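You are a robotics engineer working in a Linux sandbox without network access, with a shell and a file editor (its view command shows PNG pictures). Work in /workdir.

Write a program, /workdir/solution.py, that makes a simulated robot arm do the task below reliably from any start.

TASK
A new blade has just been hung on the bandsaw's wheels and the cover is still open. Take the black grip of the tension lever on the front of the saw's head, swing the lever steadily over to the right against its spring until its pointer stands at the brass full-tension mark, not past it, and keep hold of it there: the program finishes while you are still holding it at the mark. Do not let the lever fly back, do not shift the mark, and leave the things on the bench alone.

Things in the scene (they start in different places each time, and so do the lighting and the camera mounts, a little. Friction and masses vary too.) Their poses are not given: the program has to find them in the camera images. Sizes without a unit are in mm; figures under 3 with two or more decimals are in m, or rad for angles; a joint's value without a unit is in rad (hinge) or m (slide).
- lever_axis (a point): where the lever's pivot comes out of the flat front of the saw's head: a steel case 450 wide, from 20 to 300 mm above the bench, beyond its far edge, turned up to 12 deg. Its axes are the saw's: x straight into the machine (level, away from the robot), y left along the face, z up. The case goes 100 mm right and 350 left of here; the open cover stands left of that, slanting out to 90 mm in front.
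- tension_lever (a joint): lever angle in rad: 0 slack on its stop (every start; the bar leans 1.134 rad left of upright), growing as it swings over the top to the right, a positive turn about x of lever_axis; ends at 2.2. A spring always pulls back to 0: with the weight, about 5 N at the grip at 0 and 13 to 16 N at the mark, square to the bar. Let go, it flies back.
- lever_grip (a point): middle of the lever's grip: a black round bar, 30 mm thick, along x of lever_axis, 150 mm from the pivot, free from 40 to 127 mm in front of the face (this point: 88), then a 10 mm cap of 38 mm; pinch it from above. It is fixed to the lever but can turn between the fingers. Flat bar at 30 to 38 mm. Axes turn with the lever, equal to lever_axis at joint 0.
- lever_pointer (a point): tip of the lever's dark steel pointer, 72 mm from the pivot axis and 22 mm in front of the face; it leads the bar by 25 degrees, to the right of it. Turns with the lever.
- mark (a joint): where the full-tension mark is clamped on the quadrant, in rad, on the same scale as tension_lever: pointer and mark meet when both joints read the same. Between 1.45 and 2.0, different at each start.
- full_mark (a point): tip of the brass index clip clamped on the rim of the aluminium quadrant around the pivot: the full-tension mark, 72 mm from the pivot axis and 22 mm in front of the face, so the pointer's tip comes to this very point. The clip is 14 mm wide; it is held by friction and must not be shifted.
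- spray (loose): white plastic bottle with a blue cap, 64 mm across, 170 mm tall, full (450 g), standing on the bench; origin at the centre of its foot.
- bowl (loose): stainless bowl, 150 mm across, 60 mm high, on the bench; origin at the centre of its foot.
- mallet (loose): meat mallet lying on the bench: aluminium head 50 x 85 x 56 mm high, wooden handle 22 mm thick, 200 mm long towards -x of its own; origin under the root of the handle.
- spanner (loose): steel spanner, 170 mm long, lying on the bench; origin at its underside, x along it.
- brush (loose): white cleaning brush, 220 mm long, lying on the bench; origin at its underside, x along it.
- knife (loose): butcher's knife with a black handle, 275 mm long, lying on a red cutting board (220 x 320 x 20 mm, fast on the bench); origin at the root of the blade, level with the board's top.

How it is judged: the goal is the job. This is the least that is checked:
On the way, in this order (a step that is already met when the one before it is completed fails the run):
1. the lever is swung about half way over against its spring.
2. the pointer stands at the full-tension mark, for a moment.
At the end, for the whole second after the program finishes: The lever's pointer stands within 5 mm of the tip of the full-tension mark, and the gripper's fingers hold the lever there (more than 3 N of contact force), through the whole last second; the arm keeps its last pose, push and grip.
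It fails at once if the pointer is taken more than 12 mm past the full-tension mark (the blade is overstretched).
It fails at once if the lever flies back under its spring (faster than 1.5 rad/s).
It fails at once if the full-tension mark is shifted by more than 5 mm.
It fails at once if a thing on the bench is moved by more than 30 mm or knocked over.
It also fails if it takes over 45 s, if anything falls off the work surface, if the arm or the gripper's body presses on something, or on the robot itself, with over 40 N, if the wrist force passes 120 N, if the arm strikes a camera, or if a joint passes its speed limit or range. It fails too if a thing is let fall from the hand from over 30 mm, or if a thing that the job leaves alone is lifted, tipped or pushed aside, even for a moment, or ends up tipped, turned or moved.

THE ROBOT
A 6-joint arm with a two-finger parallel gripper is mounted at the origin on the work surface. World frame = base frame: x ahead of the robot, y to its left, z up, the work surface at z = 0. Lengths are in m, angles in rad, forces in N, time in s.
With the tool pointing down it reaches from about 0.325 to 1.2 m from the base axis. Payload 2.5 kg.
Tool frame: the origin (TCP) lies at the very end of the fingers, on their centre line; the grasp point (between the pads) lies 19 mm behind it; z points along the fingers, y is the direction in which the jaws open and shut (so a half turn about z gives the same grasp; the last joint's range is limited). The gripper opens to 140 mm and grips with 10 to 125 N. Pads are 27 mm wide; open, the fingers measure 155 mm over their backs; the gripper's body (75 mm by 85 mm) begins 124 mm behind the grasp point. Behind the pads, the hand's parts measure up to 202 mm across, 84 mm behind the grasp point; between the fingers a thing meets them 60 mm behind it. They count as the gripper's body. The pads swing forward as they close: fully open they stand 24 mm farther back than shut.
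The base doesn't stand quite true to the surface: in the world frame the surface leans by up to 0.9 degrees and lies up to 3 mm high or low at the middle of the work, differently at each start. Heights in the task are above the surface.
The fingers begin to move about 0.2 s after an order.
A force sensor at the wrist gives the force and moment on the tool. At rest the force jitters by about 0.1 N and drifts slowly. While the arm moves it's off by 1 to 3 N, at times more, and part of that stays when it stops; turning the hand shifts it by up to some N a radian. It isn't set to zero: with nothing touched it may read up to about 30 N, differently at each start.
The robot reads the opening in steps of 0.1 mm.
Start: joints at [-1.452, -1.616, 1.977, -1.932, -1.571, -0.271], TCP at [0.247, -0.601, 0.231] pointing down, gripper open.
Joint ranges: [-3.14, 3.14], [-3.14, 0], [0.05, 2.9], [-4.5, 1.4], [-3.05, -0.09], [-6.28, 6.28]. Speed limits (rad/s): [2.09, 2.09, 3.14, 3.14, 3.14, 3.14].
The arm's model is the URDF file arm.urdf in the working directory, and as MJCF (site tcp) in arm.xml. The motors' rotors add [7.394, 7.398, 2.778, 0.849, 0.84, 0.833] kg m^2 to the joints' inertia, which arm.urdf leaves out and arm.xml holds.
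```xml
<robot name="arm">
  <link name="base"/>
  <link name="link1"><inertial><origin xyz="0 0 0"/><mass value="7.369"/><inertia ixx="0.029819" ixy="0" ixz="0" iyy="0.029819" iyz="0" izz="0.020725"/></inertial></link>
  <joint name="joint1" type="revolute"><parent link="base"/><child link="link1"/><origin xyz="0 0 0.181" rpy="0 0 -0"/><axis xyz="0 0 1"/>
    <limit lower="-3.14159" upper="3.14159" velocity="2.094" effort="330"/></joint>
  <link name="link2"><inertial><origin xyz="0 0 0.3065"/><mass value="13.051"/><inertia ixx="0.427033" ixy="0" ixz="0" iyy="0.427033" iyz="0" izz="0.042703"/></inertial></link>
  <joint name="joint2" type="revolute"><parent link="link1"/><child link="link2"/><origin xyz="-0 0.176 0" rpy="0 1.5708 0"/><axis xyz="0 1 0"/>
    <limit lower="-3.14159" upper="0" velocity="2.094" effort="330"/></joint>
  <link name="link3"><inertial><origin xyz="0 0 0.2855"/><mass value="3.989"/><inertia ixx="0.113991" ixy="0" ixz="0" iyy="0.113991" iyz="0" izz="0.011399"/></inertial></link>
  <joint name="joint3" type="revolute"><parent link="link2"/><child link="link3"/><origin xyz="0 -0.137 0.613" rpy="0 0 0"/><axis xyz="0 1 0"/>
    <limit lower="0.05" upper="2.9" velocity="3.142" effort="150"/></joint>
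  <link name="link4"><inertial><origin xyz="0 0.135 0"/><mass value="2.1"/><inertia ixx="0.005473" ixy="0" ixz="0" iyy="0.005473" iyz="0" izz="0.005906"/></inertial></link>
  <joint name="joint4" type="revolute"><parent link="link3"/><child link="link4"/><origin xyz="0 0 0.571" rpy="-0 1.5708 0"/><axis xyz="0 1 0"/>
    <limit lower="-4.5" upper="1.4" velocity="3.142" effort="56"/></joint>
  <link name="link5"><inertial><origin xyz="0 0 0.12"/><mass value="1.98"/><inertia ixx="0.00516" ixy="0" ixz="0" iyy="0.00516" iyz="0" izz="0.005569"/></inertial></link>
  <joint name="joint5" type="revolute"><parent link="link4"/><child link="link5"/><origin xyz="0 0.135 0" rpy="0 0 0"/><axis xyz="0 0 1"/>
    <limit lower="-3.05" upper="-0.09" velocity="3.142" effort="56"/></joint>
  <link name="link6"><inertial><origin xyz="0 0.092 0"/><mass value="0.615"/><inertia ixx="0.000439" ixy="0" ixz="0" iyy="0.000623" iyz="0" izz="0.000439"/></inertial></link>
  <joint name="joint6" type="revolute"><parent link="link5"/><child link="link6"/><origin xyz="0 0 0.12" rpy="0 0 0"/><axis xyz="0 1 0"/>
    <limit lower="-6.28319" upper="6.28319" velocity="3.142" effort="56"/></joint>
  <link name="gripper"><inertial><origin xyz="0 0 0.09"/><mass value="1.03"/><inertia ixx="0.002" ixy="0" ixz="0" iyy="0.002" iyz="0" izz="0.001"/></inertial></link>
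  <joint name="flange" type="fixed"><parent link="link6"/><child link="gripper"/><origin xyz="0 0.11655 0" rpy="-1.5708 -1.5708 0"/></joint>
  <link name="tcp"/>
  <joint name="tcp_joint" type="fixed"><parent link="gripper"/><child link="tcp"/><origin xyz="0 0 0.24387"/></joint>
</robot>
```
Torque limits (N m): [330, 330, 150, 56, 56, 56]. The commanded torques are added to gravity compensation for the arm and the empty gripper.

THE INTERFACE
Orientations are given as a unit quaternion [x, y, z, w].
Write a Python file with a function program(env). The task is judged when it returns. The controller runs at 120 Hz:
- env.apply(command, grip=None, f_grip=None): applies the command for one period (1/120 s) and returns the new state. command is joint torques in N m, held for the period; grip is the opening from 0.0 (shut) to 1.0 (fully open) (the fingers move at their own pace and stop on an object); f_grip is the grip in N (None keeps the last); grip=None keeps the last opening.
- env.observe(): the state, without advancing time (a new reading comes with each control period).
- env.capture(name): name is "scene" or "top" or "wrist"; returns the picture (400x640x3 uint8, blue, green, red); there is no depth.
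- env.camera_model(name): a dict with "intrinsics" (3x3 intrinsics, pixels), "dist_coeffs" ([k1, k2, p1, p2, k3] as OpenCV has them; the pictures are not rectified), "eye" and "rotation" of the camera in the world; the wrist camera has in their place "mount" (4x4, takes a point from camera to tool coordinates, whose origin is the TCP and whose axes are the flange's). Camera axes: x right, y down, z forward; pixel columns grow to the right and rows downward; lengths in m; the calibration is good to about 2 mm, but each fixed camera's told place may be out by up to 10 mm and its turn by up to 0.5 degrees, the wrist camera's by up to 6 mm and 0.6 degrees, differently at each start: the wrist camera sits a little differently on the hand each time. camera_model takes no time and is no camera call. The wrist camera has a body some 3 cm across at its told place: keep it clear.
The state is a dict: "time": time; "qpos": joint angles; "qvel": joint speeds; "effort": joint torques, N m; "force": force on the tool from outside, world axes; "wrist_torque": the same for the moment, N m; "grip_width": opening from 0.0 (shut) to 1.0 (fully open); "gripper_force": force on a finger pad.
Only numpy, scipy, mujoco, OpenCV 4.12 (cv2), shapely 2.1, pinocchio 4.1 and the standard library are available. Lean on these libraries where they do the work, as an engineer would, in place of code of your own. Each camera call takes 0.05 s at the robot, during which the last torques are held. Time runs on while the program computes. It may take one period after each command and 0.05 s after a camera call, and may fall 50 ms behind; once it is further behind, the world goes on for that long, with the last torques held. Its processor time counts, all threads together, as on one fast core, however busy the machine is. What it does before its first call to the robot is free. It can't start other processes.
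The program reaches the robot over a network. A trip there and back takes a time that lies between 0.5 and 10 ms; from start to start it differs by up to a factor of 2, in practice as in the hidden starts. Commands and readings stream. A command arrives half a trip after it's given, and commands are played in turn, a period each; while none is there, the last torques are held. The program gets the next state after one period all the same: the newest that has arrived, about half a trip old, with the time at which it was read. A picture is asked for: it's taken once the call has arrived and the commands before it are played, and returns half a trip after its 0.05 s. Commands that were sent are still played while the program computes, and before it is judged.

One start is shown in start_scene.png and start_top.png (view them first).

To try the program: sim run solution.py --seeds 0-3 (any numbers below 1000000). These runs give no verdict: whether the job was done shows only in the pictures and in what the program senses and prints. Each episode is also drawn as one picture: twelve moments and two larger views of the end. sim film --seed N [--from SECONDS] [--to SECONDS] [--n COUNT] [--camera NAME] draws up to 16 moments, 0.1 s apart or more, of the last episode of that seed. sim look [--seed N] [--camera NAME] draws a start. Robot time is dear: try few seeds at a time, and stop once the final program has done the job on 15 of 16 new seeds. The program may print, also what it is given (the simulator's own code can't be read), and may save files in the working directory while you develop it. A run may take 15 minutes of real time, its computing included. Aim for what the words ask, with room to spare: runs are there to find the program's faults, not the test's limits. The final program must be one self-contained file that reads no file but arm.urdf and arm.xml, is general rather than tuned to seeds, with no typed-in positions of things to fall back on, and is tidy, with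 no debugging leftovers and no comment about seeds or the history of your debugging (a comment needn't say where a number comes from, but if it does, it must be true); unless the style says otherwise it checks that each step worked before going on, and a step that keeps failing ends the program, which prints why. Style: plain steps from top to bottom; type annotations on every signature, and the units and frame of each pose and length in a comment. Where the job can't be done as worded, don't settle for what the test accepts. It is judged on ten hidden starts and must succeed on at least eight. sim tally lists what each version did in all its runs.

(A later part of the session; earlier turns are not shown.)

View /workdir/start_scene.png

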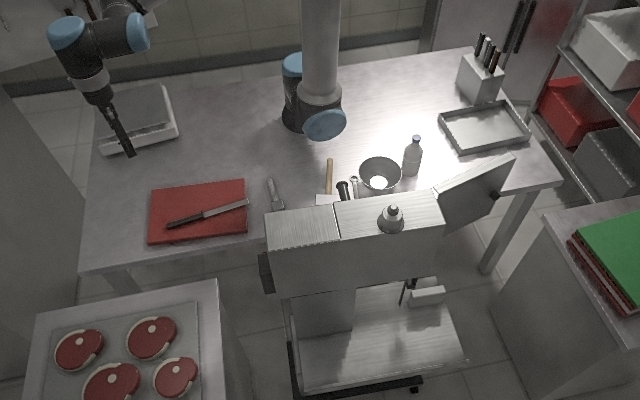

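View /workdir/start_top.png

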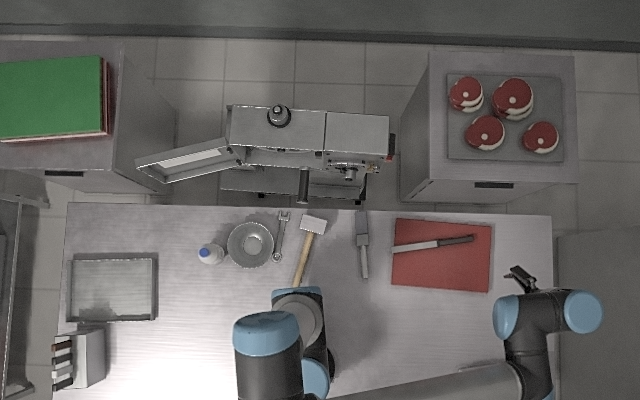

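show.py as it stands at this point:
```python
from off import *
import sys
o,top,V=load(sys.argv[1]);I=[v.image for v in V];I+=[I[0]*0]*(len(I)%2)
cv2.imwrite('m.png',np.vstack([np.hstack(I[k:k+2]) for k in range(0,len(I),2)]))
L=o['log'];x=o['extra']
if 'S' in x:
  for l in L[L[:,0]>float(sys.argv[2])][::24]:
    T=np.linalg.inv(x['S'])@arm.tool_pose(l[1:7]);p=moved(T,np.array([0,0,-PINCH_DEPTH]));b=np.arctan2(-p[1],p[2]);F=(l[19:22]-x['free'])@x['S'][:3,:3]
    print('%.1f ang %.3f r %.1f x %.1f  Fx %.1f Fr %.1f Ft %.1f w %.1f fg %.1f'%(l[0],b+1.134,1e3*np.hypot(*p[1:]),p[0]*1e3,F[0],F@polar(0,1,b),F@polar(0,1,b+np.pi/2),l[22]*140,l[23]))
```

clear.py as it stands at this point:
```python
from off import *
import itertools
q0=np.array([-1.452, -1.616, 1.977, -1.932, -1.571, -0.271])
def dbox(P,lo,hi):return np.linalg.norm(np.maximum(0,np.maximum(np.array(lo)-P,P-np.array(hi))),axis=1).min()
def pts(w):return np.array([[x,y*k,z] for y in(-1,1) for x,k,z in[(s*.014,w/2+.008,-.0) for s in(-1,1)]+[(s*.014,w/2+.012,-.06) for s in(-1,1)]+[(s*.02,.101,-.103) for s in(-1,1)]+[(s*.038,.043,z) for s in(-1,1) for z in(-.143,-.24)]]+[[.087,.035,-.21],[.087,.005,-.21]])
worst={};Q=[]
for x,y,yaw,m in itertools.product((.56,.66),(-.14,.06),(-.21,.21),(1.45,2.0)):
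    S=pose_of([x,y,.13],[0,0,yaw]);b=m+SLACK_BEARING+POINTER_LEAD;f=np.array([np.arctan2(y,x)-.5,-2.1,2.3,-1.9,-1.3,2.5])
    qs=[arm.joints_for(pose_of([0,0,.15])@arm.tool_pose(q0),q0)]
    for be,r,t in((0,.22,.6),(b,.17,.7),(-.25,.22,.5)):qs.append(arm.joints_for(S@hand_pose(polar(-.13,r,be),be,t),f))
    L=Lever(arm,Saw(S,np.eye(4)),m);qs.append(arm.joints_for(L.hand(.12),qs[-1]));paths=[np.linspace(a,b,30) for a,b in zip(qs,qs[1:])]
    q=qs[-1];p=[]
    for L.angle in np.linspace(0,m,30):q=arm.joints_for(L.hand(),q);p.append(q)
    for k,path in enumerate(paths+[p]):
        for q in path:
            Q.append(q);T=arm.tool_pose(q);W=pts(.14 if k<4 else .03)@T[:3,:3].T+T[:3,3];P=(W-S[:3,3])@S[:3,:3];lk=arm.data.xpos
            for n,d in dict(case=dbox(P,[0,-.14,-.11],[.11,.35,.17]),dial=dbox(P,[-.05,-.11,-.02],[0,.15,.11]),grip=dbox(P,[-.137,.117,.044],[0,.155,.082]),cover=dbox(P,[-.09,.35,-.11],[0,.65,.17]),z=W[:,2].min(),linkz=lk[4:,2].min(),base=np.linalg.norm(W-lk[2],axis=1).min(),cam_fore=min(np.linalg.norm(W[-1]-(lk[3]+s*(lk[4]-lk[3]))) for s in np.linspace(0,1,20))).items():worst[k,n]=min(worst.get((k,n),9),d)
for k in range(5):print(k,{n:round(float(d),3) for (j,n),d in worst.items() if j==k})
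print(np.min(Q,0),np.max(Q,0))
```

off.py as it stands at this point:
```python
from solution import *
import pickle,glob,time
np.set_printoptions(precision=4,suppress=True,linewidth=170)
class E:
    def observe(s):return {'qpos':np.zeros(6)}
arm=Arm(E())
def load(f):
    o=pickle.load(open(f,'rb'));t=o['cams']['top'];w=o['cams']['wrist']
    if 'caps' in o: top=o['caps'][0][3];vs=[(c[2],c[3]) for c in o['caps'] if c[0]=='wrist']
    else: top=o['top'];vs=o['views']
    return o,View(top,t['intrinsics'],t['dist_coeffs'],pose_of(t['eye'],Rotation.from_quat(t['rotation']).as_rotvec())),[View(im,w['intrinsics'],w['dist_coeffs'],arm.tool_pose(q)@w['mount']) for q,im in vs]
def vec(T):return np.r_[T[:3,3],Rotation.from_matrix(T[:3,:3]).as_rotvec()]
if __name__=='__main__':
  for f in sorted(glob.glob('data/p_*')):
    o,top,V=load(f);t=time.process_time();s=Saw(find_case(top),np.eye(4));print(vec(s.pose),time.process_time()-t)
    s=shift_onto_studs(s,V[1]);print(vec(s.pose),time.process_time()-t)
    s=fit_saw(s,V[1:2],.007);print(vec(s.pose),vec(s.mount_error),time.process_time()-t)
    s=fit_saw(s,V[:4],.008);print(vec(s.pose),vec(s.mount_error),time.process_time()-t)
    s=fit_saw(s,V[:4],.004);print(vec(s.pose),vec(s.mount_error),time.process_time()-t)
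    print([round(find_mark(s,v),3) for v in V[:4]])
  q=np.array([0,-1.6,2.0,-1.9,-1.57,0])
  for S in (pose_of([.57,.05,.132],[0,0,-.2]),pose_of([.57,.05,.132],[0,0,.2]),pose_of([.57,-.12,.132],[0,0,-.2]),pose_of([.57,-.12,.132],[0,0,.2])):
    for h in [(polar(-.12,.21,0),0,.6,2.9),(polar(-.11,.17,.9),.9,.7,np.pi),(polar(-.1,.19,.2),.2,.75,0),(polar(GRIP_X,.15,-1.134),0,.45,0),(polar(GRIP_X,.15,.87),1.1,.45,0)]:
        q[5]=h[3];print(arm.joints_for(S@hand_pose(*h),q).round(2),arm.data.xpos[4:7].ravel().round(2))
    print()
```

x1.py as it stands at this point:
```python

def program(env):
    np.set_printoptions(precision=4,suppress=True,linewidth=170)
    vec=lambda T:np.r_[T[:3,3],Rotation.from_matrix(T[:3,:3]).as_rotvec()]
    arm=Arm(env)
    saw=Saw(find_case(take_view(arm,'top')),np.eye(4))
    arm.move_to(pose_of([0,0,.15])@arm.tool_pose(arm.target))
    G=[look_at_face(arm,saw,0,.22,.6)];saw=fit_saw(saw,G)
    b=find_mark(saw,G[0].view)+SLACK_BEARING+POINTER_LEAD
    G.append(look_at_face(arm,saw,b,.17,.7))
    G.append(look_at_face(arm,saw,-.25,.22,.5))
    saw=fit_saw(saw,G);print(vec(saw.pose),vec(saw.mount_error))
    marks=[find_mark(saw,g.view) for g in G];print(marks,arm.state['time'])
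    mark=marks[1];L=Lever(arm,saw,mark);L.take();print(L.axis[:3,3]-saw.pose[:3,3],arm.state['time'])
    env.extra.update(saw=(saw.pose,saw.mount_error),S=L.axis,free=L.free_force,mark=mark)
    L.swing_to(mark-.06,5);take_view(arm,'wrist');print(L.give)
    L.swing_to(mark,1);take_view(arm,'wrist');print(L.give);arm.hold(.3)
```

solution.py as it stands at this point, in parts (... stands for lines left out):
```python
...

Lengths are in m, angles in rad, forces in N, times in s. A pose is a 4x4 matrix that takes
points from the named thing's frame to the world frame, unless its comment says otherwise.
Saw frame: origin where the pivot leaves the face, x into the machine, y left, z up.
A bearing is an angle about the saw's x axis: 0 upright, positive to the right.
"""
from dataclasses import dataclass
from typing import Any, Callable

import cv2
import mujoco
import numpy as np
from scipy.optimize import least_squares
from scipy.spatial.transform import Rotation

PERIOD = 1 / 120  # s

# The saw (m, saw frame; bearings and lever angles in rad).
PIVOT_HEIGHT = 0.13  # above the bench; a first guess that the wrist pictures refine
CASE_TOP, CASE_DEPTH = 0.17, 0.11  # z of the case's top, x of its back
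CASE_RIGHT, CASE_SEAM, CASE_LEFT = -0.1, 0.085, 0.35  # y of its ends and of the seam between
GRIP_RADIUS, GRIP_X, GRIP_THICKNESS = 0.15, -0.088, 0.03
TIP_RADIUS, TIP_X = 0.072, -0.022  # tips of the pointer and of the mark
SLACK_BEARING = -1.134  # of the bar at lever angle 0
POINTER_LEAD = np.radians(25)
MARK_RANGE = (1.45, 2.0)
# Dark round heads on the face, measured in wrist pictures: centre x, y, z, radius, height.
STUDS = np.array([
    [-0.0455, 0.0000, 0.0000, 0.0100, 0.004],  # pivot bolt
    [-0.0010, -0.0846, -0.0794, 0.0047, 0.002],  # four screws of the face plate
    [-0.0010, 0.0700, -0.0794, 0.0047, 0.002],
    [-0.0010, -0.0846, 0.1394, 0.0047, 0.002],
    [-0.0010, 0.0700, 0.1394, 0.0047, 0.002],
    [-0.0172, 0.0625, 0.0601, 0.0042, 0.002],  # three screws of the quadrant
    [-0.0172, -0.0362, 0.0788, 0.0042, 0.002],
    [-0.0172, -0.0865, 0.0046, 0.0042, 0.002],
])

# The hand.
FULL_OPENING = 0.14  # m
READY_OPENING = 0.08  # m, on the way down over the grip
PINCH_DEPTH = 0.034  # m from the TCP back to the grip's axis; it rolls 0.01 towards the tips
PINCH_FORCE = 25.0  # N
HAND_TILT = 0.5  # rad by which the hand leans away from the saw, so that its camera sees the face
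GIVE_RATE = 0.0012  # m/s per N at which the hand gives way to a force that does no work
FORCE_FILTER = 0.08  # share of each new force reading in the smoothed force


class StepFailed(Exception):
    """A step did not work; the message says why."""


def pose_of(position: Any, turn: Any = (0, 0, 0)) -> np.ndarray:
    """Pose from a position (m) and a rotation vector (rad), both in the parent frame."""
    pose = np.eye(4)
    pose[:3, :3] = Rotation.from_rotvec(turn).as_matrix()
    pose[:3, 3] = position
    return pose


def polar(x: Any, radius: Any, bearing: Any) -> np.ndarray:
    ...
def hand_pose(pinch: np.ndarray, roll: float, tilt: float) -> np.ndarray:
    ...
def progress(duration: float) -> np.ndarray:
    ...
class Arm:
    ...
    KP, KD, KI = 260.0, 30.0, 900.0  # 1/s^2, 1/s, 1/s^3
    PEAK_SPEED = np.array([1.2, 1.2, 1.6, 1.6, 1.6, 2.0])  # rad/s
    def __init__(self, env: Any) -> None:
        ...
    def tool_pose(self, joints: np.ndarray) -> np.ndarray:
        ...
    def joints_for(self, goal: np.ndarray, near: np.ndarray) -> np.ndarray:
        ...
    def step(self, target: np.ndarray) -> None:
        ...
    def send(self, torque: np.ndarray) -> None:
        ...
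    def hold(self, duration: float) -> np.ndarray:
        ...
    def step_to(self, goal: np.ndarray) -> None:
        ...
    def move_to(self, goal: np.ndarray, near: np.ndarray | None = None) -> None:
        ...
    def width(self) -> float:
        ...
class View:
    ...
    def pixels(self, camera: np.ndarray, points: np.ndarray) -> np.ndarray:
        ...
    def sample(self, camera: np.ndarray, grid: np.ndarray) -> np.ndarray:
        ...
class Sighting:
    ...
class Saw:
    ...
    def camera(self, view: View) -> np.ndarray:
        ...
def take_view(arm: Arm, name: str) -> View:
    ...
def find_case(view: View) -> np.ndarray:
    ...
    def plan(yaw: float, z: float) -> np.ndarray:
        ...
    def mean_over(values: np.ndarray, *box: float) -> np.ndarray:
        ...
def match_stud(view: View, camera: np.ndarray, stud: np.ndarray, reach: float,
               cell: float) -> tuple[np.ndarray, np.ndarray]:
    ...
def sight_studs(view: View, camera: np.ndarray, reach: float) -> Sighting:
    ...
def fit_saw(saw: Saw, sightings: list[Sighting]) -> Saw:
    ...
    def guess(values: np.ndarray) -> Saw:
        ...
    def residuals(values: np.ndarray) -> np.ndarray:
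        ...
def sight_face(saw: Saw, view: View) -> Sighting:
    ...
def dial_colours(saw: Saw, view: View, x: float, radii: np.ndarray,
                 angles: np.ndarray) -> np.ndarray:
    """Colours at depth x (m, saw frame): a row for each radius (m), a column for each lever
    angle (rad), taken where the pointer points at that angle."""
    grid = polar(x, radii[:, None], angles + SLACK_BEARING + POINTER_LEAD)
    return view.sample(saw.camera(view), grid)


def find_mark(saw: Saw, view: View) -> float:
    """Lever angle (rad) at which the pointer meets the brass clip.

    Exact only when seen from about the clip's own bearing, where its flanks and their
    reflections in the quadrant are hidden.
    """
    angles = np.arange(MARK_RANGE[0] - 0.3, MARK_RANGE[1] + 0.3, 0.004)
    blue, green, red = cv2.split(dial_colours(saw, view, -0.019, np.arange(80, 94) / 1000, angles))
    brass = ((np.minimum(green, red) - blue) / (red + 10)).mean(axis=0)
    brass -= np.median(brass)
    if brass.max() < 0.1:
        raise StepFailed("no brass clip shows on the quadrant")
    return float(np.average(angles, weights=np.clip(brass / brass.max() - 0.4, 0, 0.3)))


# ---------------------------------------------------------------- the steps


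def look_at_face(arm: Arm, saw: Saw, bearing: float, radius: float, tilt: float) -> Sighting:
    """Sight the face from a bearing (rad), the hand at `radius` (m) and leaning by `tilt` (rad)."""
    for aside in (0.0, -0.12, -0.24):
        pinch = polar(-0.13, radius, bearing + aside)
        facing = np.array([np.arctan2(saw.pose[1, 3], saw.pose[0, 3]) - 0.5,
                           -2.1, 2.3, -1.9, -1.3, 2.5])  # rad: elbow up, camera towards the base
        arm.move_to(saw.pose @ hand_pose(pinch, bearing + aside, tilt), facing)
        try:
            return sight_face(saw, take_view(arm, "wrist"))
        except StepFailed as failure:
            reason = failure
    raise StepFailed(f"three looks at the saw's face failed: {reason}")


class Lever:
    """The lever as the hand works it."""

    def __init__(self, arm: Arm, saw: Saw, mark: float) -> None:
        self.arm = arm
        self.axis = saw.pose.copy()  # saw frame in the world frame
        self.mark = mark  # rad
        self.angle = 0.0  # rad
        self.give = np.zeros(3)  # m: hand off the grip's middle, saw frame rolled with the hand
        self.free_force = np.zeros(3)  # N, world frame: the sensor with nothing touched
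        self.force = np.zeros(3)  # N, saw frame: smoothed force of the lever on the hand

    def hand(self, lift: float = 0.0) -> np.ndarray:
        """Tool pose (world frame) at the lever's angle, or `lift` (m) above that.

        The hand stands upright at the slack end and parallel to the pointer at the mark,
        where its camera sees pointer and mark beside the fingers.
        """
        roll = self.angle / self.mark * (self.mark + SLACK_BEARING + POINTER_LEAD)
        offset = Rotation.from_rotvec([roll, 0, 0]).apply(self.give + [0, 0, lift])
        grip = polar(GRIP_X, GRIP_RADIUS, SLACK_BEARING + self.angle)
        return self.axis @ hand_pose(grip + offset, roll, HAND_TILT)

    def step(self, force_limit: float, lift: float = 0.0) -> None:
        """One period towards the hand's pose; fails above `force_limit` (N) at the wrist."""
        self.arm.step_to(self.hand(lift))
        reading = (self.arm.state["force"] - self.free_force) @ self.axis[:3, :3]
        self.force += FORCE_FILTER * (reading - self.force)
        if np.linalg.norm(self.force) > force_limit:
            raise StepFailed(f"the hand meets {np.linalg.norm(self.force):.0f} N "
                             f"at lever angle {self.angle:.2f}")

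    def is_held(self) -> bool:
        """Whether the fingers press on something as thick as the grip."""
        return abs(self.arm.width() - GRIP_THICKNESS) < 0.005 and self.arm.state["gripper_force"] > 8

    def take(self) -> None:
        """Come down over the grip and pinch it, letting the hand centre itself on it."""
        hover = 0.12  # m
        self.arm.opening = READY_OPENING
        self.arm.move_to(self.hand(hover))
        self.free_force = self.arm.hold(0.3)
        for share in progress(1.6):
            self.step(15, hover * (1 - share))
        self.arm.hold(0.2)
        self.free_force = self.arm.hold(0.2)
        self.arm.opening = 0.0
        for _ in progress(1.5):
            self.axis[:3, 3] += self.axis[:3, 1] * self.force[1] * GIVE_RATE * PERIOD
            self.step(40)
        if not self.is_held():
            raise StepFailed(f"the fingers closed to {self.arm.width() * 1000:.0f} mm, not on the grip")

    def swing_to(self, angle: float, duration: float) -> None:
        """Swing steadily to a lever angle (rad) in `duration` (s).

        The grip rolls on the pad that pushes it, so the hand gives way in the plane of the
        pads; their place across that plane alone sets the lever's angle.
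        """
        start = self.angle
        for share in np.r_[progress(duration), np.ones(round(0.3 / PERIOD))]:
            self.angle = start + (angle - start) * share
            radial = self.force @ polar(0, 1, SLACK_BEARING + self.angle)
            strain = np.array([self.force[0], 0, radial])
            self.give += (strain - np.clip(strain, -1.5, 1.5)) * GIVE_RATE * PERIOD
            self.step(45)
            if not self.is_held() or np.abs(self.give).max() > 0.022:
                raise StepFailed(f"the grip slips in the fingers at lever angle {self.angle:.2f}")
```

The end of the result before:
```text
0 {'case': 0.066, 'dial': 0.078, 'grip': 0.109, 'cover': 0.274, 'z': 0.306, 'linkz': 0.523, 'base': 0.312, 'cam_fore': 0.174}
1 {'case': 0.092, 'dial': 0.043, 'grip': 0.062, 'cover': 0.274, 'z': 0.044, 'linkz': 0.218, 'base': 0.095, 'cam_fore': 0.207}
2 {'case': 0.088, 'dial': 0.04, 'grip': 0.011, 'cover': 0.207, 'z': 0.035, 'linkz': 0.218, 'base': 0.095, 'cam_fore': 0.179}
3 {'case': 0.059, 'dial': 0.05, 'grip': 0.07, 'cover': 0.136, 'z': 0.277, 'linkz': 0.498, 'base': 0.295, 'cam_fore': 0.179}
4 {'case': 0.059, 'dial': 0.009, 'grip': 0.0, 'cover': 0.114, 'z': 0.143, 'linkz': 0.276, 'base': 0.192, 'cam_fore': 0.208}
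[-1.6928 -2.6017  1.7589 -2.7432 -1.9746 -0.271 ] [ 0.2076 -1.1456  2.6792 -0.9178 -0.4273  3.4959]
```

```bash
cd /workdir; python3 - <<'E'
s=open('clear.py').read()
s=s.replace("((0,.22,.6),(b,.17,.7),(-.25,.22,.5))","((0.3,.22,.55),(.85,.19,.6),(0,.21,.55))").replace("polar(-.13,","polar(-.12,")
s=s.replace("base=np.linalg.norm(W-lk[2],axis=1).min()","shoulder=min(np.linalg.norm(W-(lk[1]+s*(lk[2]-lk[1])),axis=1).min() for s in np.linspace(0,1.1,8))-.09,upper=min(np.linalg.norm(np.vstack([W,lk[5:]])-(lk[2]+s*arm.data.xmat[2].reshape(3,3)[:,2]),axis=1).min() for s in np.linspace(0,.61,20))-.07")
open('clear.py','w').write(s)
E
python3 clear.py
```

```text
0 {'case': 0.078, 'dial': 0.073, 'grip': 0.151, 'cover': 0.332, 'z': 0.282, 'linkz': 0.511, 'shoulder': 0.208, 'upper': 0.229, 'cam_fore': 0.214}
1 {'case': 0.089, 'dial': 0.053, 'grip': 0.141, 'cover': 0.332, 'z': 0.173, 'linkz': 0.37, 'shoulder': 0.088, 'upper': 0.109, 'cam_fore': 0.238}
2 {'case': 0.085, 'dial': 0.037, 'grip': 0.08, 'cover': 0.273, 'z': 0.149, 'linkz': 0.37, 'shoulder': 0.088, 'upper': 0.109, 'cam_fore': 0.208}
3 {'case': 0.059, 'dial': 0.05, 'grip': 0.073, 'cover': 0.136, 'z': 0.277, 'linkz': 0.498, 'shoulder': 0.215, 'upper': 0.243, 'cam_fore': 0.208}
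4 {'case': 0.059, 'dial': 0.009, 'grip': 0.0, 'cover': 0.114, 'z': 0.143, 'linkz': 0.276, 'shoulder': 0.097, 'upper': 0.12, 'cam_fore': 0.208}
[-1.5315 -2.5516  1.7589 -2.7432 -1.7581 -0.271 ] [ 0.1889 -1.1743  2.6429 -0.9449 -0.4273  3.4959]
```

```bash
cd /workdir; sed -i 's/pinch = polar(-0.13,/pinch = polar(-0.12,/' solution.py; python3 - <<'E'
s=open('x1.py').read()
a=s.index("    G=[look");b=s.index("    saw=fit_saw(saw,G);print")
s=s[:a]+'''    G=[look_at_face(arm,saw,.3,.22,.55)];saw=fit_saw(saw,G)
    G.append(look_at_face(arm,saw,.85,.19,.6))
    G.append(look_at_face(arm,saw,0,.21,.55))
'''+s[b:]
open('x1.py','w').write(s)
E
cat solution.py x1.py rec.py > dev.py; sim run dev.py --seeds 3-4 | tee out.txt; for f in $(grep -o 'data/r_.*pkl' out.txt); do python3 show.py $f 12; cp m.png m_prev2.png; [ -f first ] || { cp m.png m1.png; touch first; }; done; rm first
```

View /workdir/m1.png

View /workdir/m.png

```text
seed 3: ran (21.42 s, 0.41 s of it while the program computed)
  peaks (forces smoothed over 0.04 s; joint_speed as a share of its limit): {'wrist_N': 17.7, 'joint_speed': 0.63}
  printed:
    [ 0.5858 -0.0927  0.1285  0.0009 -0.0132  0.0309] [ 0.0008 -0.0019  0.0012  0.0035  0.0011  0.002 ]
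    [1.4955107180885945, 1.4987246340285814, 1.4829951269157193] 7.3917
    [ 0.     -0.0003 -0.    ] 12.2583
    [0.0003 0.     0.0105]
    [-0.0002  0.      0.0101]
    data/r_308564.pkl
seed 4: ran (22.13 s, 0.42 s of it while the program computed)
  peaks (forces smoothed over 0.04 s; joint_speed as a share of its limit): {'wrist_N': 21.29, 'joint_speed': 0.63}
  printed:
    [ 0.6448 -0.0418  0.1315 -0.0046  0.0059 -0.1675] [-0.0007  0.0024 -0.0022  0.0008  0.0021  0.0049]
    [1.7700708474068947, 1.7813138029090183, 1.7655616182132992] 8.125
    [ 0.      0.0001 -0.    ] 12.9833
    [0.0008 0.     0.0113]
    [-0.0007  0.      0.0095]
    data/r_337742.pkl
seed 3 drawn, picture: /workdir/pics/film_9_3.png
seed 4 drawn, picture: /workdir/pics/film_9_4.png
2 run
Traceback (most recent call last):
  File "/workdir/show.py", line 8, in <module>
    T=np.linalg.inv(x['S'])@arm.tool_pose(l[1:7]);p=moved(T,np.array([0,0,-PINCH_DEPTH]));b=np.arctan2(-p[1],p[2]);F=(l[19:22]-x['free'])@x['S'][:3,:3]
                                                    ^^^^^
NameError: name 'moved' is not defined
Traceback (most recent call last):
  File "/workdir/show.py", line 8, in <module>
    T=np.linalg.inv(x['S'])@arm.tool_pose(l[1:7]);p=moved(T,np.array([0,0,-PINCH_DEPTH]));b=np.arctan2(-p[1],p[2]);F=(l[19:22]-x['free'])@x['S'][:3,:3]
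                                                    ^^^^^
NameError: name 'moved' is not defined
```

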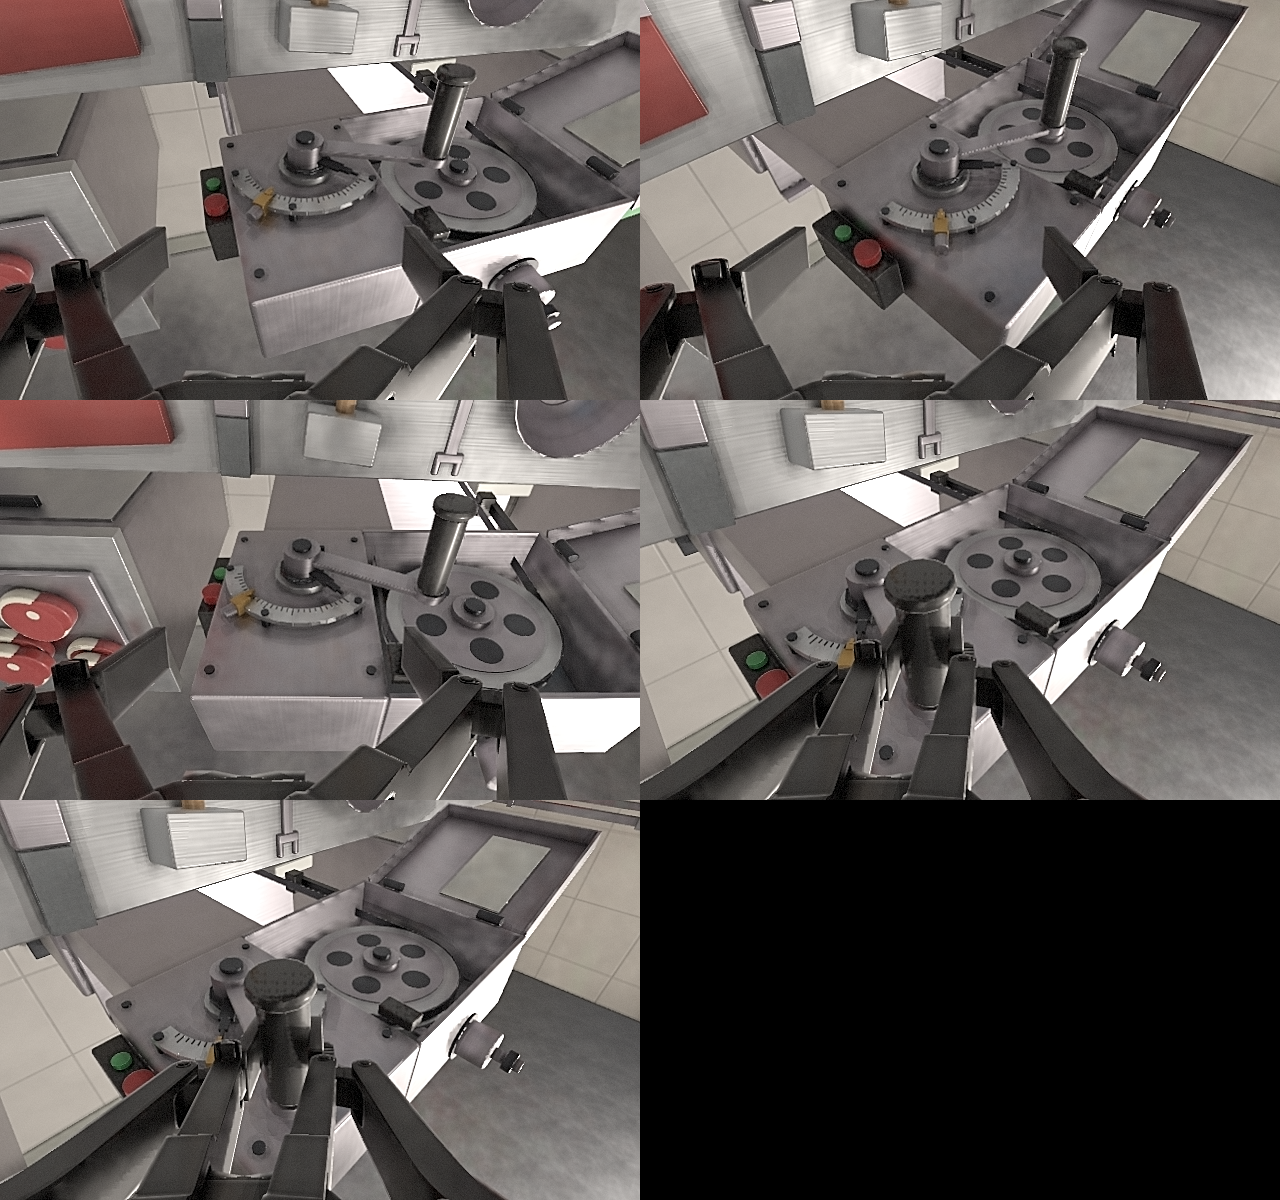

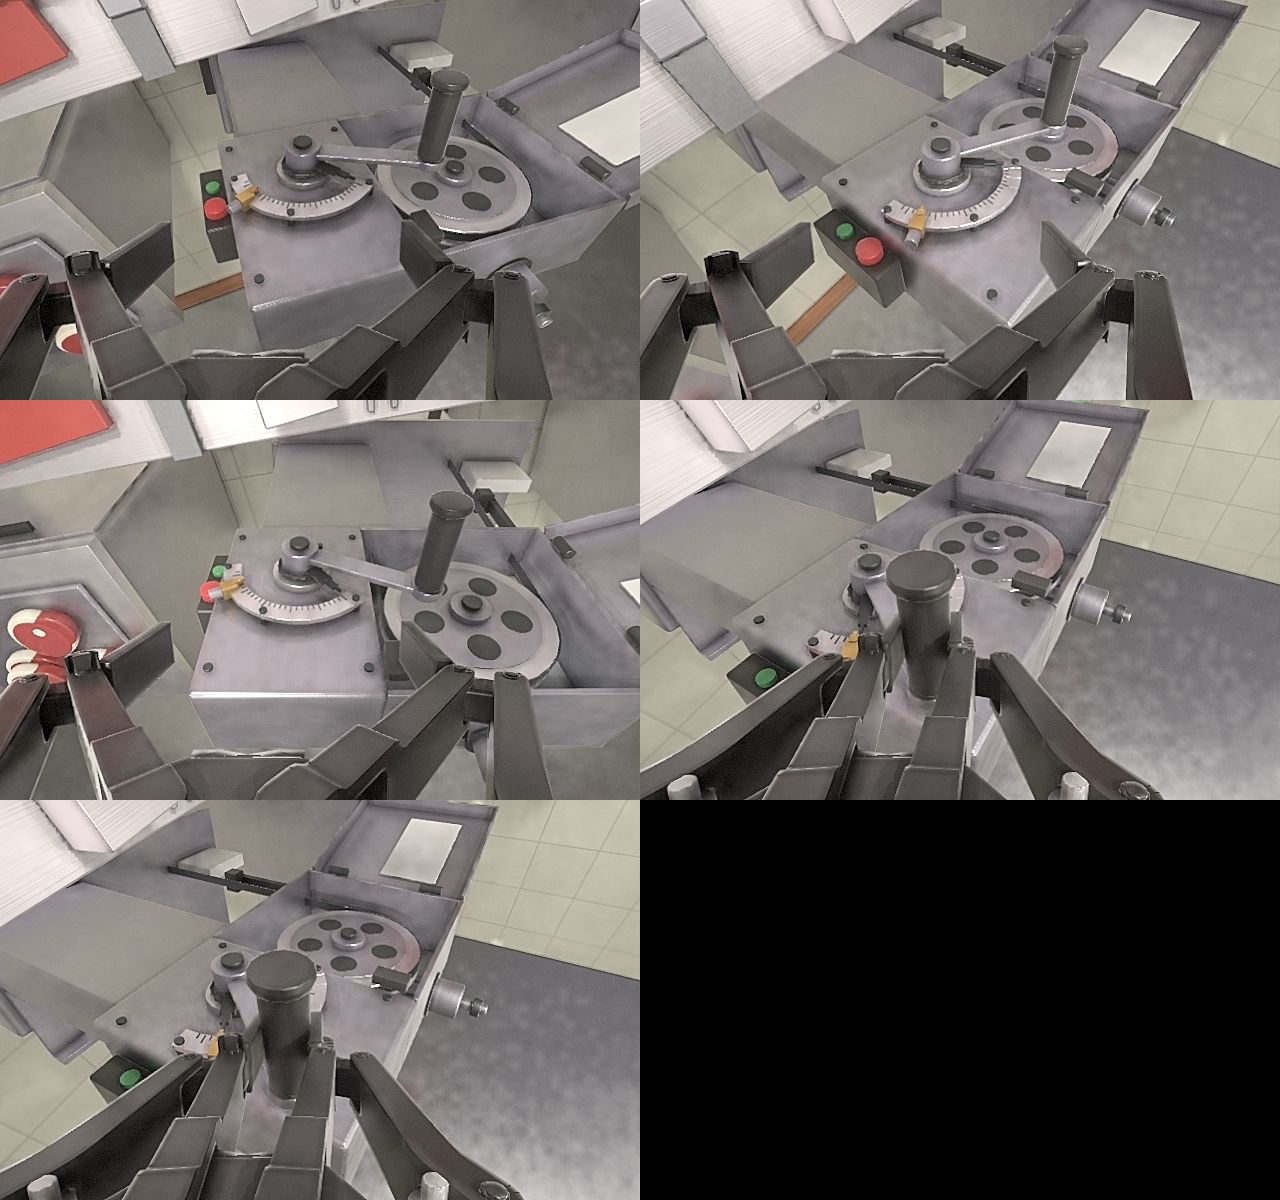

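```bash
cd /workdir; sed -i 's/p=moved(T,np.array(\[0,0,-PINCH_DEPTH\]))/p=(T@[0,0,-PINCH_DEPTH,1])[:3]/' show.py; python3 show.py data/r_337742.pkl 11
cat > hv.py <<'E'
from off import *
import sys
rows=[]
for f in sys.argv[1:]:
    o,top,V=load(f);s=Saw(*o['extra']['saw']);m=o['extra']['mark'];row=[]
    for g in [V[1]]+V[-2:]:
        b=m+SLACK_BEARING+POINTER_LEAD;u,w=np.mgrid[.1:.02:-.0002,-.04:.04:.0002]
        P=polar(-.022,u,b)+polar(0,w,b+np.pi/2);a=g.sample(s.camera(g),P);a=np.clip(a*130/np.median(a),0,255).astype(np.uint8);a[::5,200]=(0,255,0);a[140,::5]=(0,255,0);row.append(a)
    rows.append(np.hstack(row))
cv2.imwrite('c.png',np.vstack(rows))
E
python3 hv.py data/r_308564.pkl data/r_337742.pkl
```

View /workdir/c.png

```text
11.0 ang 0.001 r 150.0 x -88.0  Fx -0.1 Fr -0.0 Ft -0.3 w 80.0 fg 0.0
11.2 ang -0.001 r 149.9 x -88.0  Fx -0.1 Fr -0.1 Ft -0.2 w 80.0 fg 0.0
11.4 ang 0.000 r 149.8 x -88.0  Fx -0.2 Fr -0.1 Ft -0.3 w 80.0 fg 0.0
11.6 ang 0.000 r 149.9 x -88.0  Fx -0.1 Fr -0.3 Ft -0.2 w 80.0 fg 0.0
11.8 ang 0.001 r 149.9 x -87.9  Fx 0.3 Fr 0.0 Ft 0.0 w 53.5 fg 0.0
12.0 ang 0.000 r 150.0 x -88.0  Fx -0.2 Fr -0.4 Ft 1.1 w 29.1 fg 27.7
12.2 ang 0.000 r 150.0 x -88.0  Fx -2.1 Fr 0.4 Ft 0.5 w 29.1 fg 27.8
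12.4 ang -0.000 r 150.0 x -88.0  Fx -1.2 Fr 0.6 Ft 1.7 w 29.1 fg 27.9
12.6 ang 0.000 r 150.0 x -88.0  Fx -2.1 Fr 0.9 Ft 1.3 w 29.1 fg 27.9
12.8 ang -0.000 r 150.0 x -88.1  Fx -1.8 Fr 0.8 Ft 1.2 w 29.1 fg 27.8
13.0 ang 0.000 r 150.0 x -88.1  Fx -1.4 Fr 0.9 Ft 1.5 w 29.1 fg 27.9
13.2 ang 0.001 r 150.0 x -88.0  Fx -0.4 Fr 0.6 Ft -0.6 w 29.1 fg 27.6
13.4 ang 0.005 r 150.0 x -88.1  Fx 4.1 Fr -0.3 Ft -4.9 w 29.1 fg 27.1
13.6 ang 0.020 r 150.0 x -88.1  Fx 3.3 Fr -0.2 Ft -7.0 w 29.1 fg 27.0
13.8 ang 0.048 r 150.0 x -88.1  Fx 3.7 Fr -1.3 Ft -9.2 w 29.1 fg 26.7
14.0 ang 0.090 r 150.1 x -88.0  Fx 1.2 Fr 0.5 Ft -9.9 w 29.1 fg 26.7
14.2 ang 0.154 r 150.3 x -88.0  Fx -2.0 Fr 1.1 Ft -10.3 w 29.1 fg 26.6
14.4 ang 0.234 r 150.5 x -87.9  Fx -3.6 Fr 2.4 Ft -10.8 w 29.1 fg 26.4
14.6 ang 0.331 r 150.9 x -87.8  Fx -4.9 Fr 3.4 Ft -10.9 w 29.1 fg 26.1
14.8 ang 0.445 r 151.4 x -87.8  Fx -3.7 Fr 4.5 Ft -11.1 w 29.1 fg 25.6
15.0 ang 0.568 r 152.0 x -87.8  Fx -2.4 Fr 5.0 Ft -12.1 w 29.1 fg 25.2
15.2 ang 0.697 r 152.6 x -87.8  Fx -0.6 Fr 6.1 Ft -13.1 w 29.1 fg 24.8
15.4 ang 0.828 r 153.3 x -87.8  Fx 1.1 Fr 6.4 Ft -13.0 w 29.1 fg 24.6
15.6 ang 0.960 r 154.1 x -87.8  Fx 2.6 Fr 7.1 Ft -14.5 w 29.1 fg 24.8
15.8 ang 1.089 r 154.8 x -87.8  Fx 1.9 Fr 6.8 Ft -15.0 w 29.0 fg 24.7
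16.0 ang 1.213 r 155.6 x -87.8  Fx 1.2 Fr 6.7 Ft -14.4 w 29.0 fg 24.7
16.2 ang 1.329 r 156.4 x -87.9  Fx 1.8 Fr 6.9 Ft -16.1 w 29.0 fg 24.6
16.4 ang 1.435 r 157.1 x -87.9  Fx 2.6 Fr 6.5 Ft -16.4 w 29.0 fg 24.6
16.6 ang 1.526 r 157.8 x -87.9  Fx 3.8 Fr 6.0 Ft -15.5 w 29.0 fg 24.7
16.8 ang 1.602 r 158.3 x -87.9  Fx 0.7 Fr 4.9 Ft -17.4 w 29.0 fg 24.8
17.0 ang 1.661 r 158.7 x -87.9  Fx 2.7 Fr 2.2 Ft -17.3 w 28.9 fg 24.7
17.2 ang 1.704 r 159.0 x -87.9  Fx 1.1 Fr 2.3 Ft -17.7 w 28.9 fg 24.8
17.4 ang 1.732 r 159.2 x -87.9  Fx -0.2 Fr 1.1 Ft -17.2 w 28.9 fg 24.7
17.6 ang 1.747 r 159.3 x -87.8  Fx -2.1 Fr 1.3 Ft -17.6 w 28.9 fg 24.8
17.8 ang 1.753 r 159.4 x -87.8  Fx -3.2 Fr -0.2 Ft -17.8 w 28.9 fg 24.8
18.0 ang 1.753 r 159.4 x -87.8  Fx -1.8 Fr -2.6 Ft -17.5 w 28.9 fg 24.8
18.2 ang 1.754 r 159.4 x -87.8  Fx -2.9 Fr -3.1 Ft -17.3 w 28.9 fg 24.9
18.4 ang 1.753 r 159.5 x -87.8  Fx -2.2 Fr -4.9 Ft -16.8 w 28.9 fg 24.9
18.6 ang 1.753 r 159.4 x -87.8  Fx -3.0 Fr -4.9 Ft -16.3 w 28.9 fg 25.0
18.9 ang 1.753 r 159.4 x -87.8  Fx -3.9 Fr -2.7 Ft -17.2 w 28.9 fg 25.3
19.1 ang 1.761 r 159.4 x -87.9  Fx -2.3 Fr -5.1 Ft -17.6 w 28.9 fg 25.0
19.3 ang 1.780 r 159.6 x -87.9  Fx -2.4 Fr -3.7 Ft -17.3 w 28.9 fg 25.1
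19.5 ang 1.799 r 159.7 x -87.9  Fx -3.4 Fr -1.4 Ft -17.7 w 28.9 fg 25.3
19.7 ang 1.806 r 159.7 x -87.9  Fx -0.9 Fr -1.7 Ft -18.1 w 28.9 fg 25.2
19.9 ang 1.807 r 159.7 x -87.9  Fx -1.1 Fr -0.0 Ft -18.2 w 28.9 fg 25.3
20.1 ang 1.807 r 159.7 x -87.9  Fx -1.1 Fr 1.9 Ft -18.4 w 28.9 fg 25.5
20.3 ang 1.807 r 159.6 x -87.9  Fx 0.2 Fr 3.0 Ft -18.2 w 28.9 fg 25.5
20.5 ang 1.807 r 159.6 x -87.9  Fx 0.3 Fr 2.8 Ft -17.8 w 28.9 fg 25.5
20.7 ang 1.807 r 159.6 x -87.9  Fx 1.3 Fr 4.3 Ft -18.0 w 28.9 fg 25.6
```

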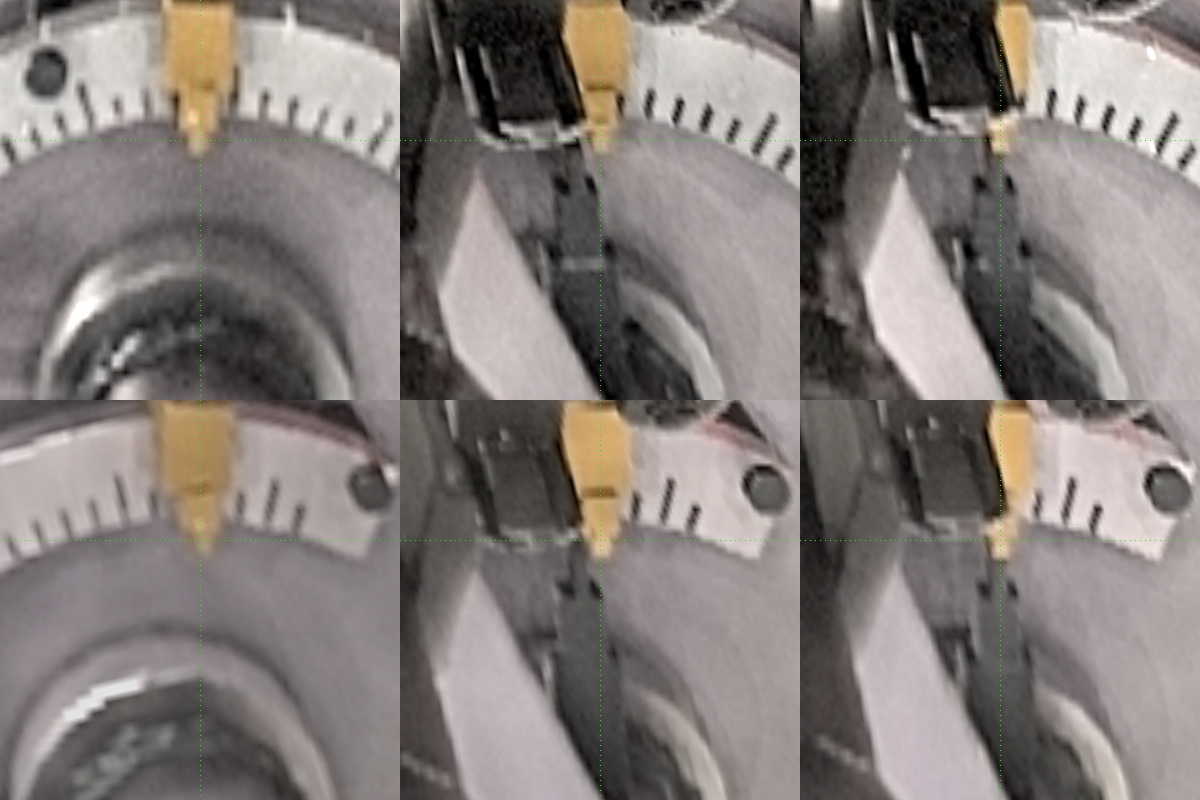

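```bash
cd /workdir; cat > mk.py <<'E'
from off import *
def fm(saw,view,x,r0,r1,lo=.4):
    angles = np.arange(MARK_RANGE[0] - 0.3, MARK_RANGE[1] + 0.3, 0.004)
    blue, green, red = cv2.split(dial_colours(saw, view, x, np.arange(r0,r1) / 1000, angles))
    brass = ((np.minimum(green, red) - blue) / (red + 10)).mean(axis=0);brass -= np.median(brass)
    return float(np.average(angles, weights=np.clip(brass / brass.max() - lo, 0, 0.3))),brass.max()
for f,n in (('p_301661',4),('r_301661',3),('r_326227',5),('r_308564',3),('r_337742',3)):
    o,top,V=load(f'data/{f}.pkl');s=Saw(find_case(top),np.eye(4));G=[]
    for v in V[:n]:G.append(sight_face(s,v));s=fit_saw(s,G)
    print(f,[len(g.points) for g in G],'bear',np.array([np.arctan2(-s.camera(g.view)[1,3],s.camera(g.view)[2,3])+.698 for g in G]).round(2))
    for a in ((-.019,80,94),(-.017,80,94),(-.023,71,77),(-.022,71,77),(-.024,71,77)):print('   ',a,np.array([fm(s,g.view,*a)[0] for g in G]).round(3),round(fm(s,G[1].view,*a)[1],2))
E
python3 mk.py
```

```text
p_301661 [6, 8, 8, 7] bear [0.46 0.4  0.84 0.12]
    (-0.019, 80, 94) [1.748 1.727 1.749 1.705] 0.25
    (-0.017, 80, 94) [1.778 1.756 1.776 1.745] 0.25
    (-0.023, 71, 77) [1.738 1.712 1.763 1.661] 0.2
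    (-0.022, 71, 77) [1.757 1.725 1.78  1.678] 0.2
    (-0.024, 71, 77) [1.721 1.698 1.75  1.643] 0.2
r_301661 [8, 8, 8] bear [0.62 1.7  1.24]
    (-0.019, 80, 94) [1.748 1.779 1.767] 0.28
    (-0.017, 80, 94) [1.772 1.781 1.781] 0.29
    (-0.023, 71, 77) [1.745 1.773 1.776] 0.17
    (-0.022, 71, 77) [1.756 1.774 1.783] 0.19
    (-0.024, 71, 77) [1.733 1.771 1.768] 0.16
r_326227 [7, 8, 8, 7, 7] bear [0.59 1.22 1.56 1.86 1.26]
    (-0.019, 80, 94) [1.603 1.614 1.614 1.61  1.615] 0.23
    (-0.017, 80, 94) [1.624 1.621 1.616 1.605 1.625] 0.23
    (-0.023, 71, 77) [1.611 1.612 1.609 1.602 1.618] 0.16
    (-0.022, 71, 77) [1.623 1.617 1.61  1.599 1.623] 0.17
    (-0.024, 71, 77) [1.6   1.608 1.608 1.605 1.611] 0.15
r_308564 [7, 8, 8] bear [0.96 1.48 0.64]
    (-0.019, 80, 94) [1.495 1.499 1.484] 0.28
    (-0.017, 80, 94) [1.51  1.499 1.503] 0.27
    (-0.023, 71, 77) [1.498 1.497 1.492] 0.17
    (-0.022, 71, 77) [1.505 1.498 1.501] 0.19
    (-0.024, 71, 77) [1.491 1.495 1.481] 0.14
r_337742 [7, 8, 8] bear [0.95 1.49 0.64]
    (-0.019, 80, 94) [1.77  1.781 1.767] 0.27
    (-0.017, 80, 94) [1.789 1.787 1.792] 0.26
    (-0.023, 71, 77) [1.777 1.782 1.758] 0.18
    (-0.022, 71, 77) [1.788 1.786 1.771] 0.2
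    (-0.024, 71, 77) [1.767 1.778 1.744] 0.16
```

```bash
cd /workdir; python3 - <<'E'
s=open('solution.py').read()
def rep(a,b):
    global s
    assert s.count(a)==1,a
    s=s.replace(a,b)
rep('from typing import Any, Callable','from typing import Any')
rep('''TIP_RADIUS, TIP_X = 0.072, -0.022  # tips of the pointer and of the mark
''','''TIP_RADIUS, TIP_X = 0.072, -0.022  # tips of the pointer and of the mark
QUADRANT_X = -0.0175  # its front, on which the clip sits
POINTER_WIDTH = 0.008  # between 53 and 61 mm from the pivot
''')
a=s.index('def find_mark');b=s.index('class Lever')
s=s[:a]+'''def find_mark(saw: Saw, view: View) -> float:
    """Lever angle (rad) at which the pointer meets the brass clip.

    Read on the quadrant's front, about which the clip and its reflection lie evenly.
    """
    angles = np.arange(MARK_RANGE[0] - 0.3, MARK_RANGE[1] + 0.3, 0.004)
    radii = np.linspace(0.080, 0.093, 14)  # m, across the clip's body
    blue, green, red = cv2.split(dial_colours(saw, view, QUADRANT_X, radii, angles))
    brass = ((np.minimum(green, red) - blue) / (red + 10)).mean(axis=0)
    brass -= np.median(brass)
    if brass.max() < 0.08:
        raise StepFailed("no brass clip shows on the quadrant")
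    return float(np.average(angles, weights=np.clip(brass / brass.max() - 0.4, 0, 0.3)))


def find_pointer(saw: Saw, view: View, expected: float) -> float | None:
    """Lever angle (rad) shown by the dark pointer near `expected` (rad); None if unclear."""
    step = 0.002  # rad
    angles = expected + step * np.arange(-100, 101)
    radii = np.linspace(0.053, 0.061, 9)  # m
    grey = cv2.cvtColor(dial_colours(saw, view, TIP_X, radii, angles), cv2.COLOR_BGR2GRAY)
    shade = np.log(grey.mean(axis=0) + 10)
    rise = gaussian_filter1d(shade, 8, order=1) * 20  # about the contrast of an edge
    half = round(POINTER_WIDTH / 2 / radii.mean() / step)
    tried = np.flatnonzero(np.abs(angles - expected) < 0.06)
    left_edge, right_edge = -rise[tried - half], rise[tried + half]
    best = np.argmax(np.sqrt(np.maximum(left_edge, 0) * np.maximum(right_edge, 0)))
    if best in (0, len(tried) - 1) or min(left_edge[best], right_edge[best]) < 0.04:
        return None
    return float(angles[tried[best]])


# ---------------------------------------------------------------- the lever


'''+s[b:]
rep('from scipy.optimize','from scipy.ndimage import gaussian_filter1d\nfrom scipy.optimize')
rep('''        if not self.is_held():
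            raise StepFailed(f"the fingers closed to {self.arm.width() * 1000:.0f} mm, not on the grip")
''','''        if not self.is_held():
            raise StepFailed(f"the fingers closed to {self.arm.width():.3f} m, not on the grip")

    def back_off(self) -> None:
        """Open the fingers and rise straight up from the slack lever."""
        self.arm.opening = FULL_OPENING
        self.arm.hold(1.0)
        start = self.arm.tool_pose(self.arm.target)
        rise = self.hand(HOVER)[2, 3] - start[2, 3]  # m
        for share in progress(1.2):
            self.arm.step_to(pose_of([0, 0, rise * share]) @ start)
''')
rep('''        hover = 0.12  # m
''','')
rep('self.hand(hover)','self.hand(HOVER)');rep('hover * (1','HOVER * (1')
rep('''PINCH_DEPTH = 0.034''','''HOVER = 0.12  # m above the grip, where the way down begins
PINCH_DEPTH = 0.034''')
rep('''        return abs(self.arm.width() - GRIP_THICKNESS) < 0.005 and self.arm.state["gripper_force"] > 8''','''        pressing = self.arm.state["gripper_force"] > 5
        return pressing and abs(self.arm.width() - GRIP_THICKNESS) < 0.005''')
s+='''

# ---------------------------------------------------------------- the steps


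def locate_saw(arm: Arm) -> Saw:
    """Find the saw roughly with the top camera."""
    for _ in range(3):
        try:
            return Saw(find_case(take_view(arm, "top")), np.eye(4))
        except StepFailed as failure:
            reason = failure
    raise StepFailed(f"three tries to find the saw failed: {reason}")


def look_at_face(arm: Arm, saw: Saw, bearing: float, radius: float) -> Sighting:
    """Sight the face with the hand at a bearing (rad) and a radius (m) from the pivot axis."""
    heading = np.arctan2(saw.pose[1, 3], saw.pose[0, 3])
    posture = np.array([heading - 0.5, -2.1, 2.3, -1.9, -1.3, 2.5])  # rad: elbow up, facing the saw
    for roll in bearing + np.array([0.0, -0.1, -0.2]):
        arm.move_to(saw.pose @ hand_pose(polar(LOOK_X, radius, roll), roll, LOOK_TILT), posture)
        try:
            return sight_face(saw, take_view(arm, "wrist"))
        except StepFailed as failure:
            reason = failure
    raise StepFailed(f"three looks at the saw's face failed: {reason}")


def survey(arm: Arm, saw: Saw) -> tuple[Saw, float]:
    """Measure the saw from three sides; gives it and the mark's lever angle (rad)."""
    sightings = []
    for bearing, radius in LOOKS:
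        sightings.append(look_at_face(arm, saw, bearing, radius))
        saw = fit_saw(saw, sightings)
    # The second look is the one most nearly in line with the clip; the first checks it.
    check, mark = (find_mark(saw, seen.view) for seen in sightings[:2])
    if abs(mark - check) > 0.07 or not MARK_RANGE[0] - 0.05 < mark < MARK_RANGE[1] + 0.05:
        raise StepFailed(f"the mark is unclear: it reads {check:.2f} and {mark:.2f} rad")
    return saw, mark


def take_lever(arm: Arm, rough: Saw) -> tuple[Saw, Lever]:
    """Survey the saw and pinch the lever's grip, starting afresh once if either fails."""
    for _ in range(2):
        lever = None
        try:
            saw, mark = survey(arm, rough)
            lever = Lever(arm, saw, mark)
            lever.take()
            return saw, lever
        except StepFailed as failure:
            reason = failure
            if lever is not None:
                lever.back_off()
    raise StepFailed(f"two tries to take the lever failed: {reason}")


def settle_on_mark(arm: Arm, saw: Saw, lever: Lever) -> float:
    """Creep up to the mark by sight; gives how far the pointer is short of it (m)."""
    for _ in range(4):
        seen = find_pointer(saw, take_view(arm, "wrist"), lever.angle)
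        short = (lever.mark - (lever.angle if seen is None else seen)) * TIP_RADIUS
        if seen is not None and abs(short - AIM_SHORT) < AIM_TOLERANCE:
            return short
        lever.swing_to(lever.angle + (short - AIM_SHORT) / TIP_RADIUS, 1.0)
    raise StepFailed("the lever is held at the mark by the arm's reckoning, "
                     "but the pictures do not confirm it")


def program(env: Any) -> None:
    """Tension the blade and finish while holding the lever at the mark."""
    arm = Arm(env)
    try:
        rough = locate_saw(arm)
        arm.move_to(pose_of([0, 0, 0.15]) @ arm.tool_pose(arm.target))  # well above the bench
        saw, lever = take_lever(arm, rough)
        lever.swing_to(lever.mark - STOP_SHORT / TIP_RADIUS, 5.0)
        short = settle_on_mark(arm, saw, lever)
        arm.hold(0.3)
        if not lever.is_held():
            raise StepFailed("the grip is no longer between the fingers")
        print(f"Holding the lever with {np.linalg.norm(lever.force):.0f} N at the mark "
              f"({lever.mark:.3f} rad); the pointer is seen {short * 1000:.1f} mm short of it.")
    except StepFailed as failure:
        arm.hold(0.5)
        print(f"Stopped: {failure}.")
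'''
rep('''FORCE_FILTER = 0.08  # share of each new force reading in the smoothed force
''','''FORCE_FILTER = 0.08  # share of each new force reading in the smoothed force

# Looks at the face: bearing (rad) and radius (m) of the hand, its x (m, saw frame), its lean (rad).
LOOKS = ((0.3, 0.22), (0.85, 0.19), (0.0, 0.21))
LOOK_X, LOOK_TILT = -0.12, 0.58

# Distances of the pointer's tip short of the mark (m).
STOP_SHORT = 0.004  # where the main swing ends
AIM_SHORT, AIM_TOLERANCE = 0.0005, 0.0008  # where the creep after it ends
''')
open('solution.py','w').write(s)
E
awk 'length>100{print FILENAME": "FNR}' solution.py
python3 - <<'E'
from off import *
for f in ('r_308564','r_337742'):
    o,top,V=load(f'data/{f}.pkl');s=Saw(*o['extra']['saw']);m=o['extra']['mark']
    print(m,[find_pointer(s,v,e+d)-e for v,e in zip(V[-2:],(m-.06,m)) for d in (0,.03,-.03)], find_pointer(s,V[1],m))
E
cat solution.py rec.py > dev.py; sim run dev.py --seeds 5-8 | tee out.txt
```

```text
seed 5: ran (23.87 s, 0.46 s of it while the program computed)
  peaks (forces smoothed over 0.04 s; joint_speed as a share of its limit): {'wrist_N': 17.59, 'joint_speed': 0.63}
  printed:
    Holding the lever with 16 N at the mark (1.473 rad); the pointer is seen 0.2 mm short of it.
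    data/r_311294.pkl
seed 6: ran (21.68 s, 0.47 s of it while the program computed)
  peaks (forces smoothed over 0.04 s; joint_speed as a share of its limit): {'wrist_N': 22.27, 'joint_speed': 0.63}
  printed:
    Holding the lever with 20 N at the mark (1.995 rad); the pointer is seen 0.5 mm short of it.
    data/r_319221.pkl
seed 7: ran (22.31 s, 0.48 s of it while the program computed)
  peaks (forces smoothed over 0.04 s; joint_speed as a share of its limit): {'wrist_N': 19.4, 'joint_speed': 0.63}
  printed:
    Holding the lever with 17 N at the mark (1.611 rad); the pointer is seen 1.2 mm short of it.
    data/r_276618.pkl
seed 8: ran (21.67 s, 0.44 s of it while the program computed)
  peaks (forces smoothed over 0.04 s; joint_speed as a share of its limit): {'wrist_N': 21.32, 'joint_speed': 0.63}
  printed:
    Holding the lever with 19 N at the mark (1.933 rad); the pointer is seen 0.6 mm short of it.
    data/r_316015.pkl
seed 5 drawn, picture: /workdir/pics/film_13_5.png
seed 6 drawn, picture: /workdir/pics/film_13_6.png
seed 7 drawn, picture: /workdir/pics/film_13_7.png
seed 8 drawn, picture: /workdir/pics/film_13_8.png
4 run
Traceback (most recent call last):
  File "<stdin>", line 4, in <module>
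TypeError: unsupported operand type(s) for -: 'NoneType' and 'float'
```

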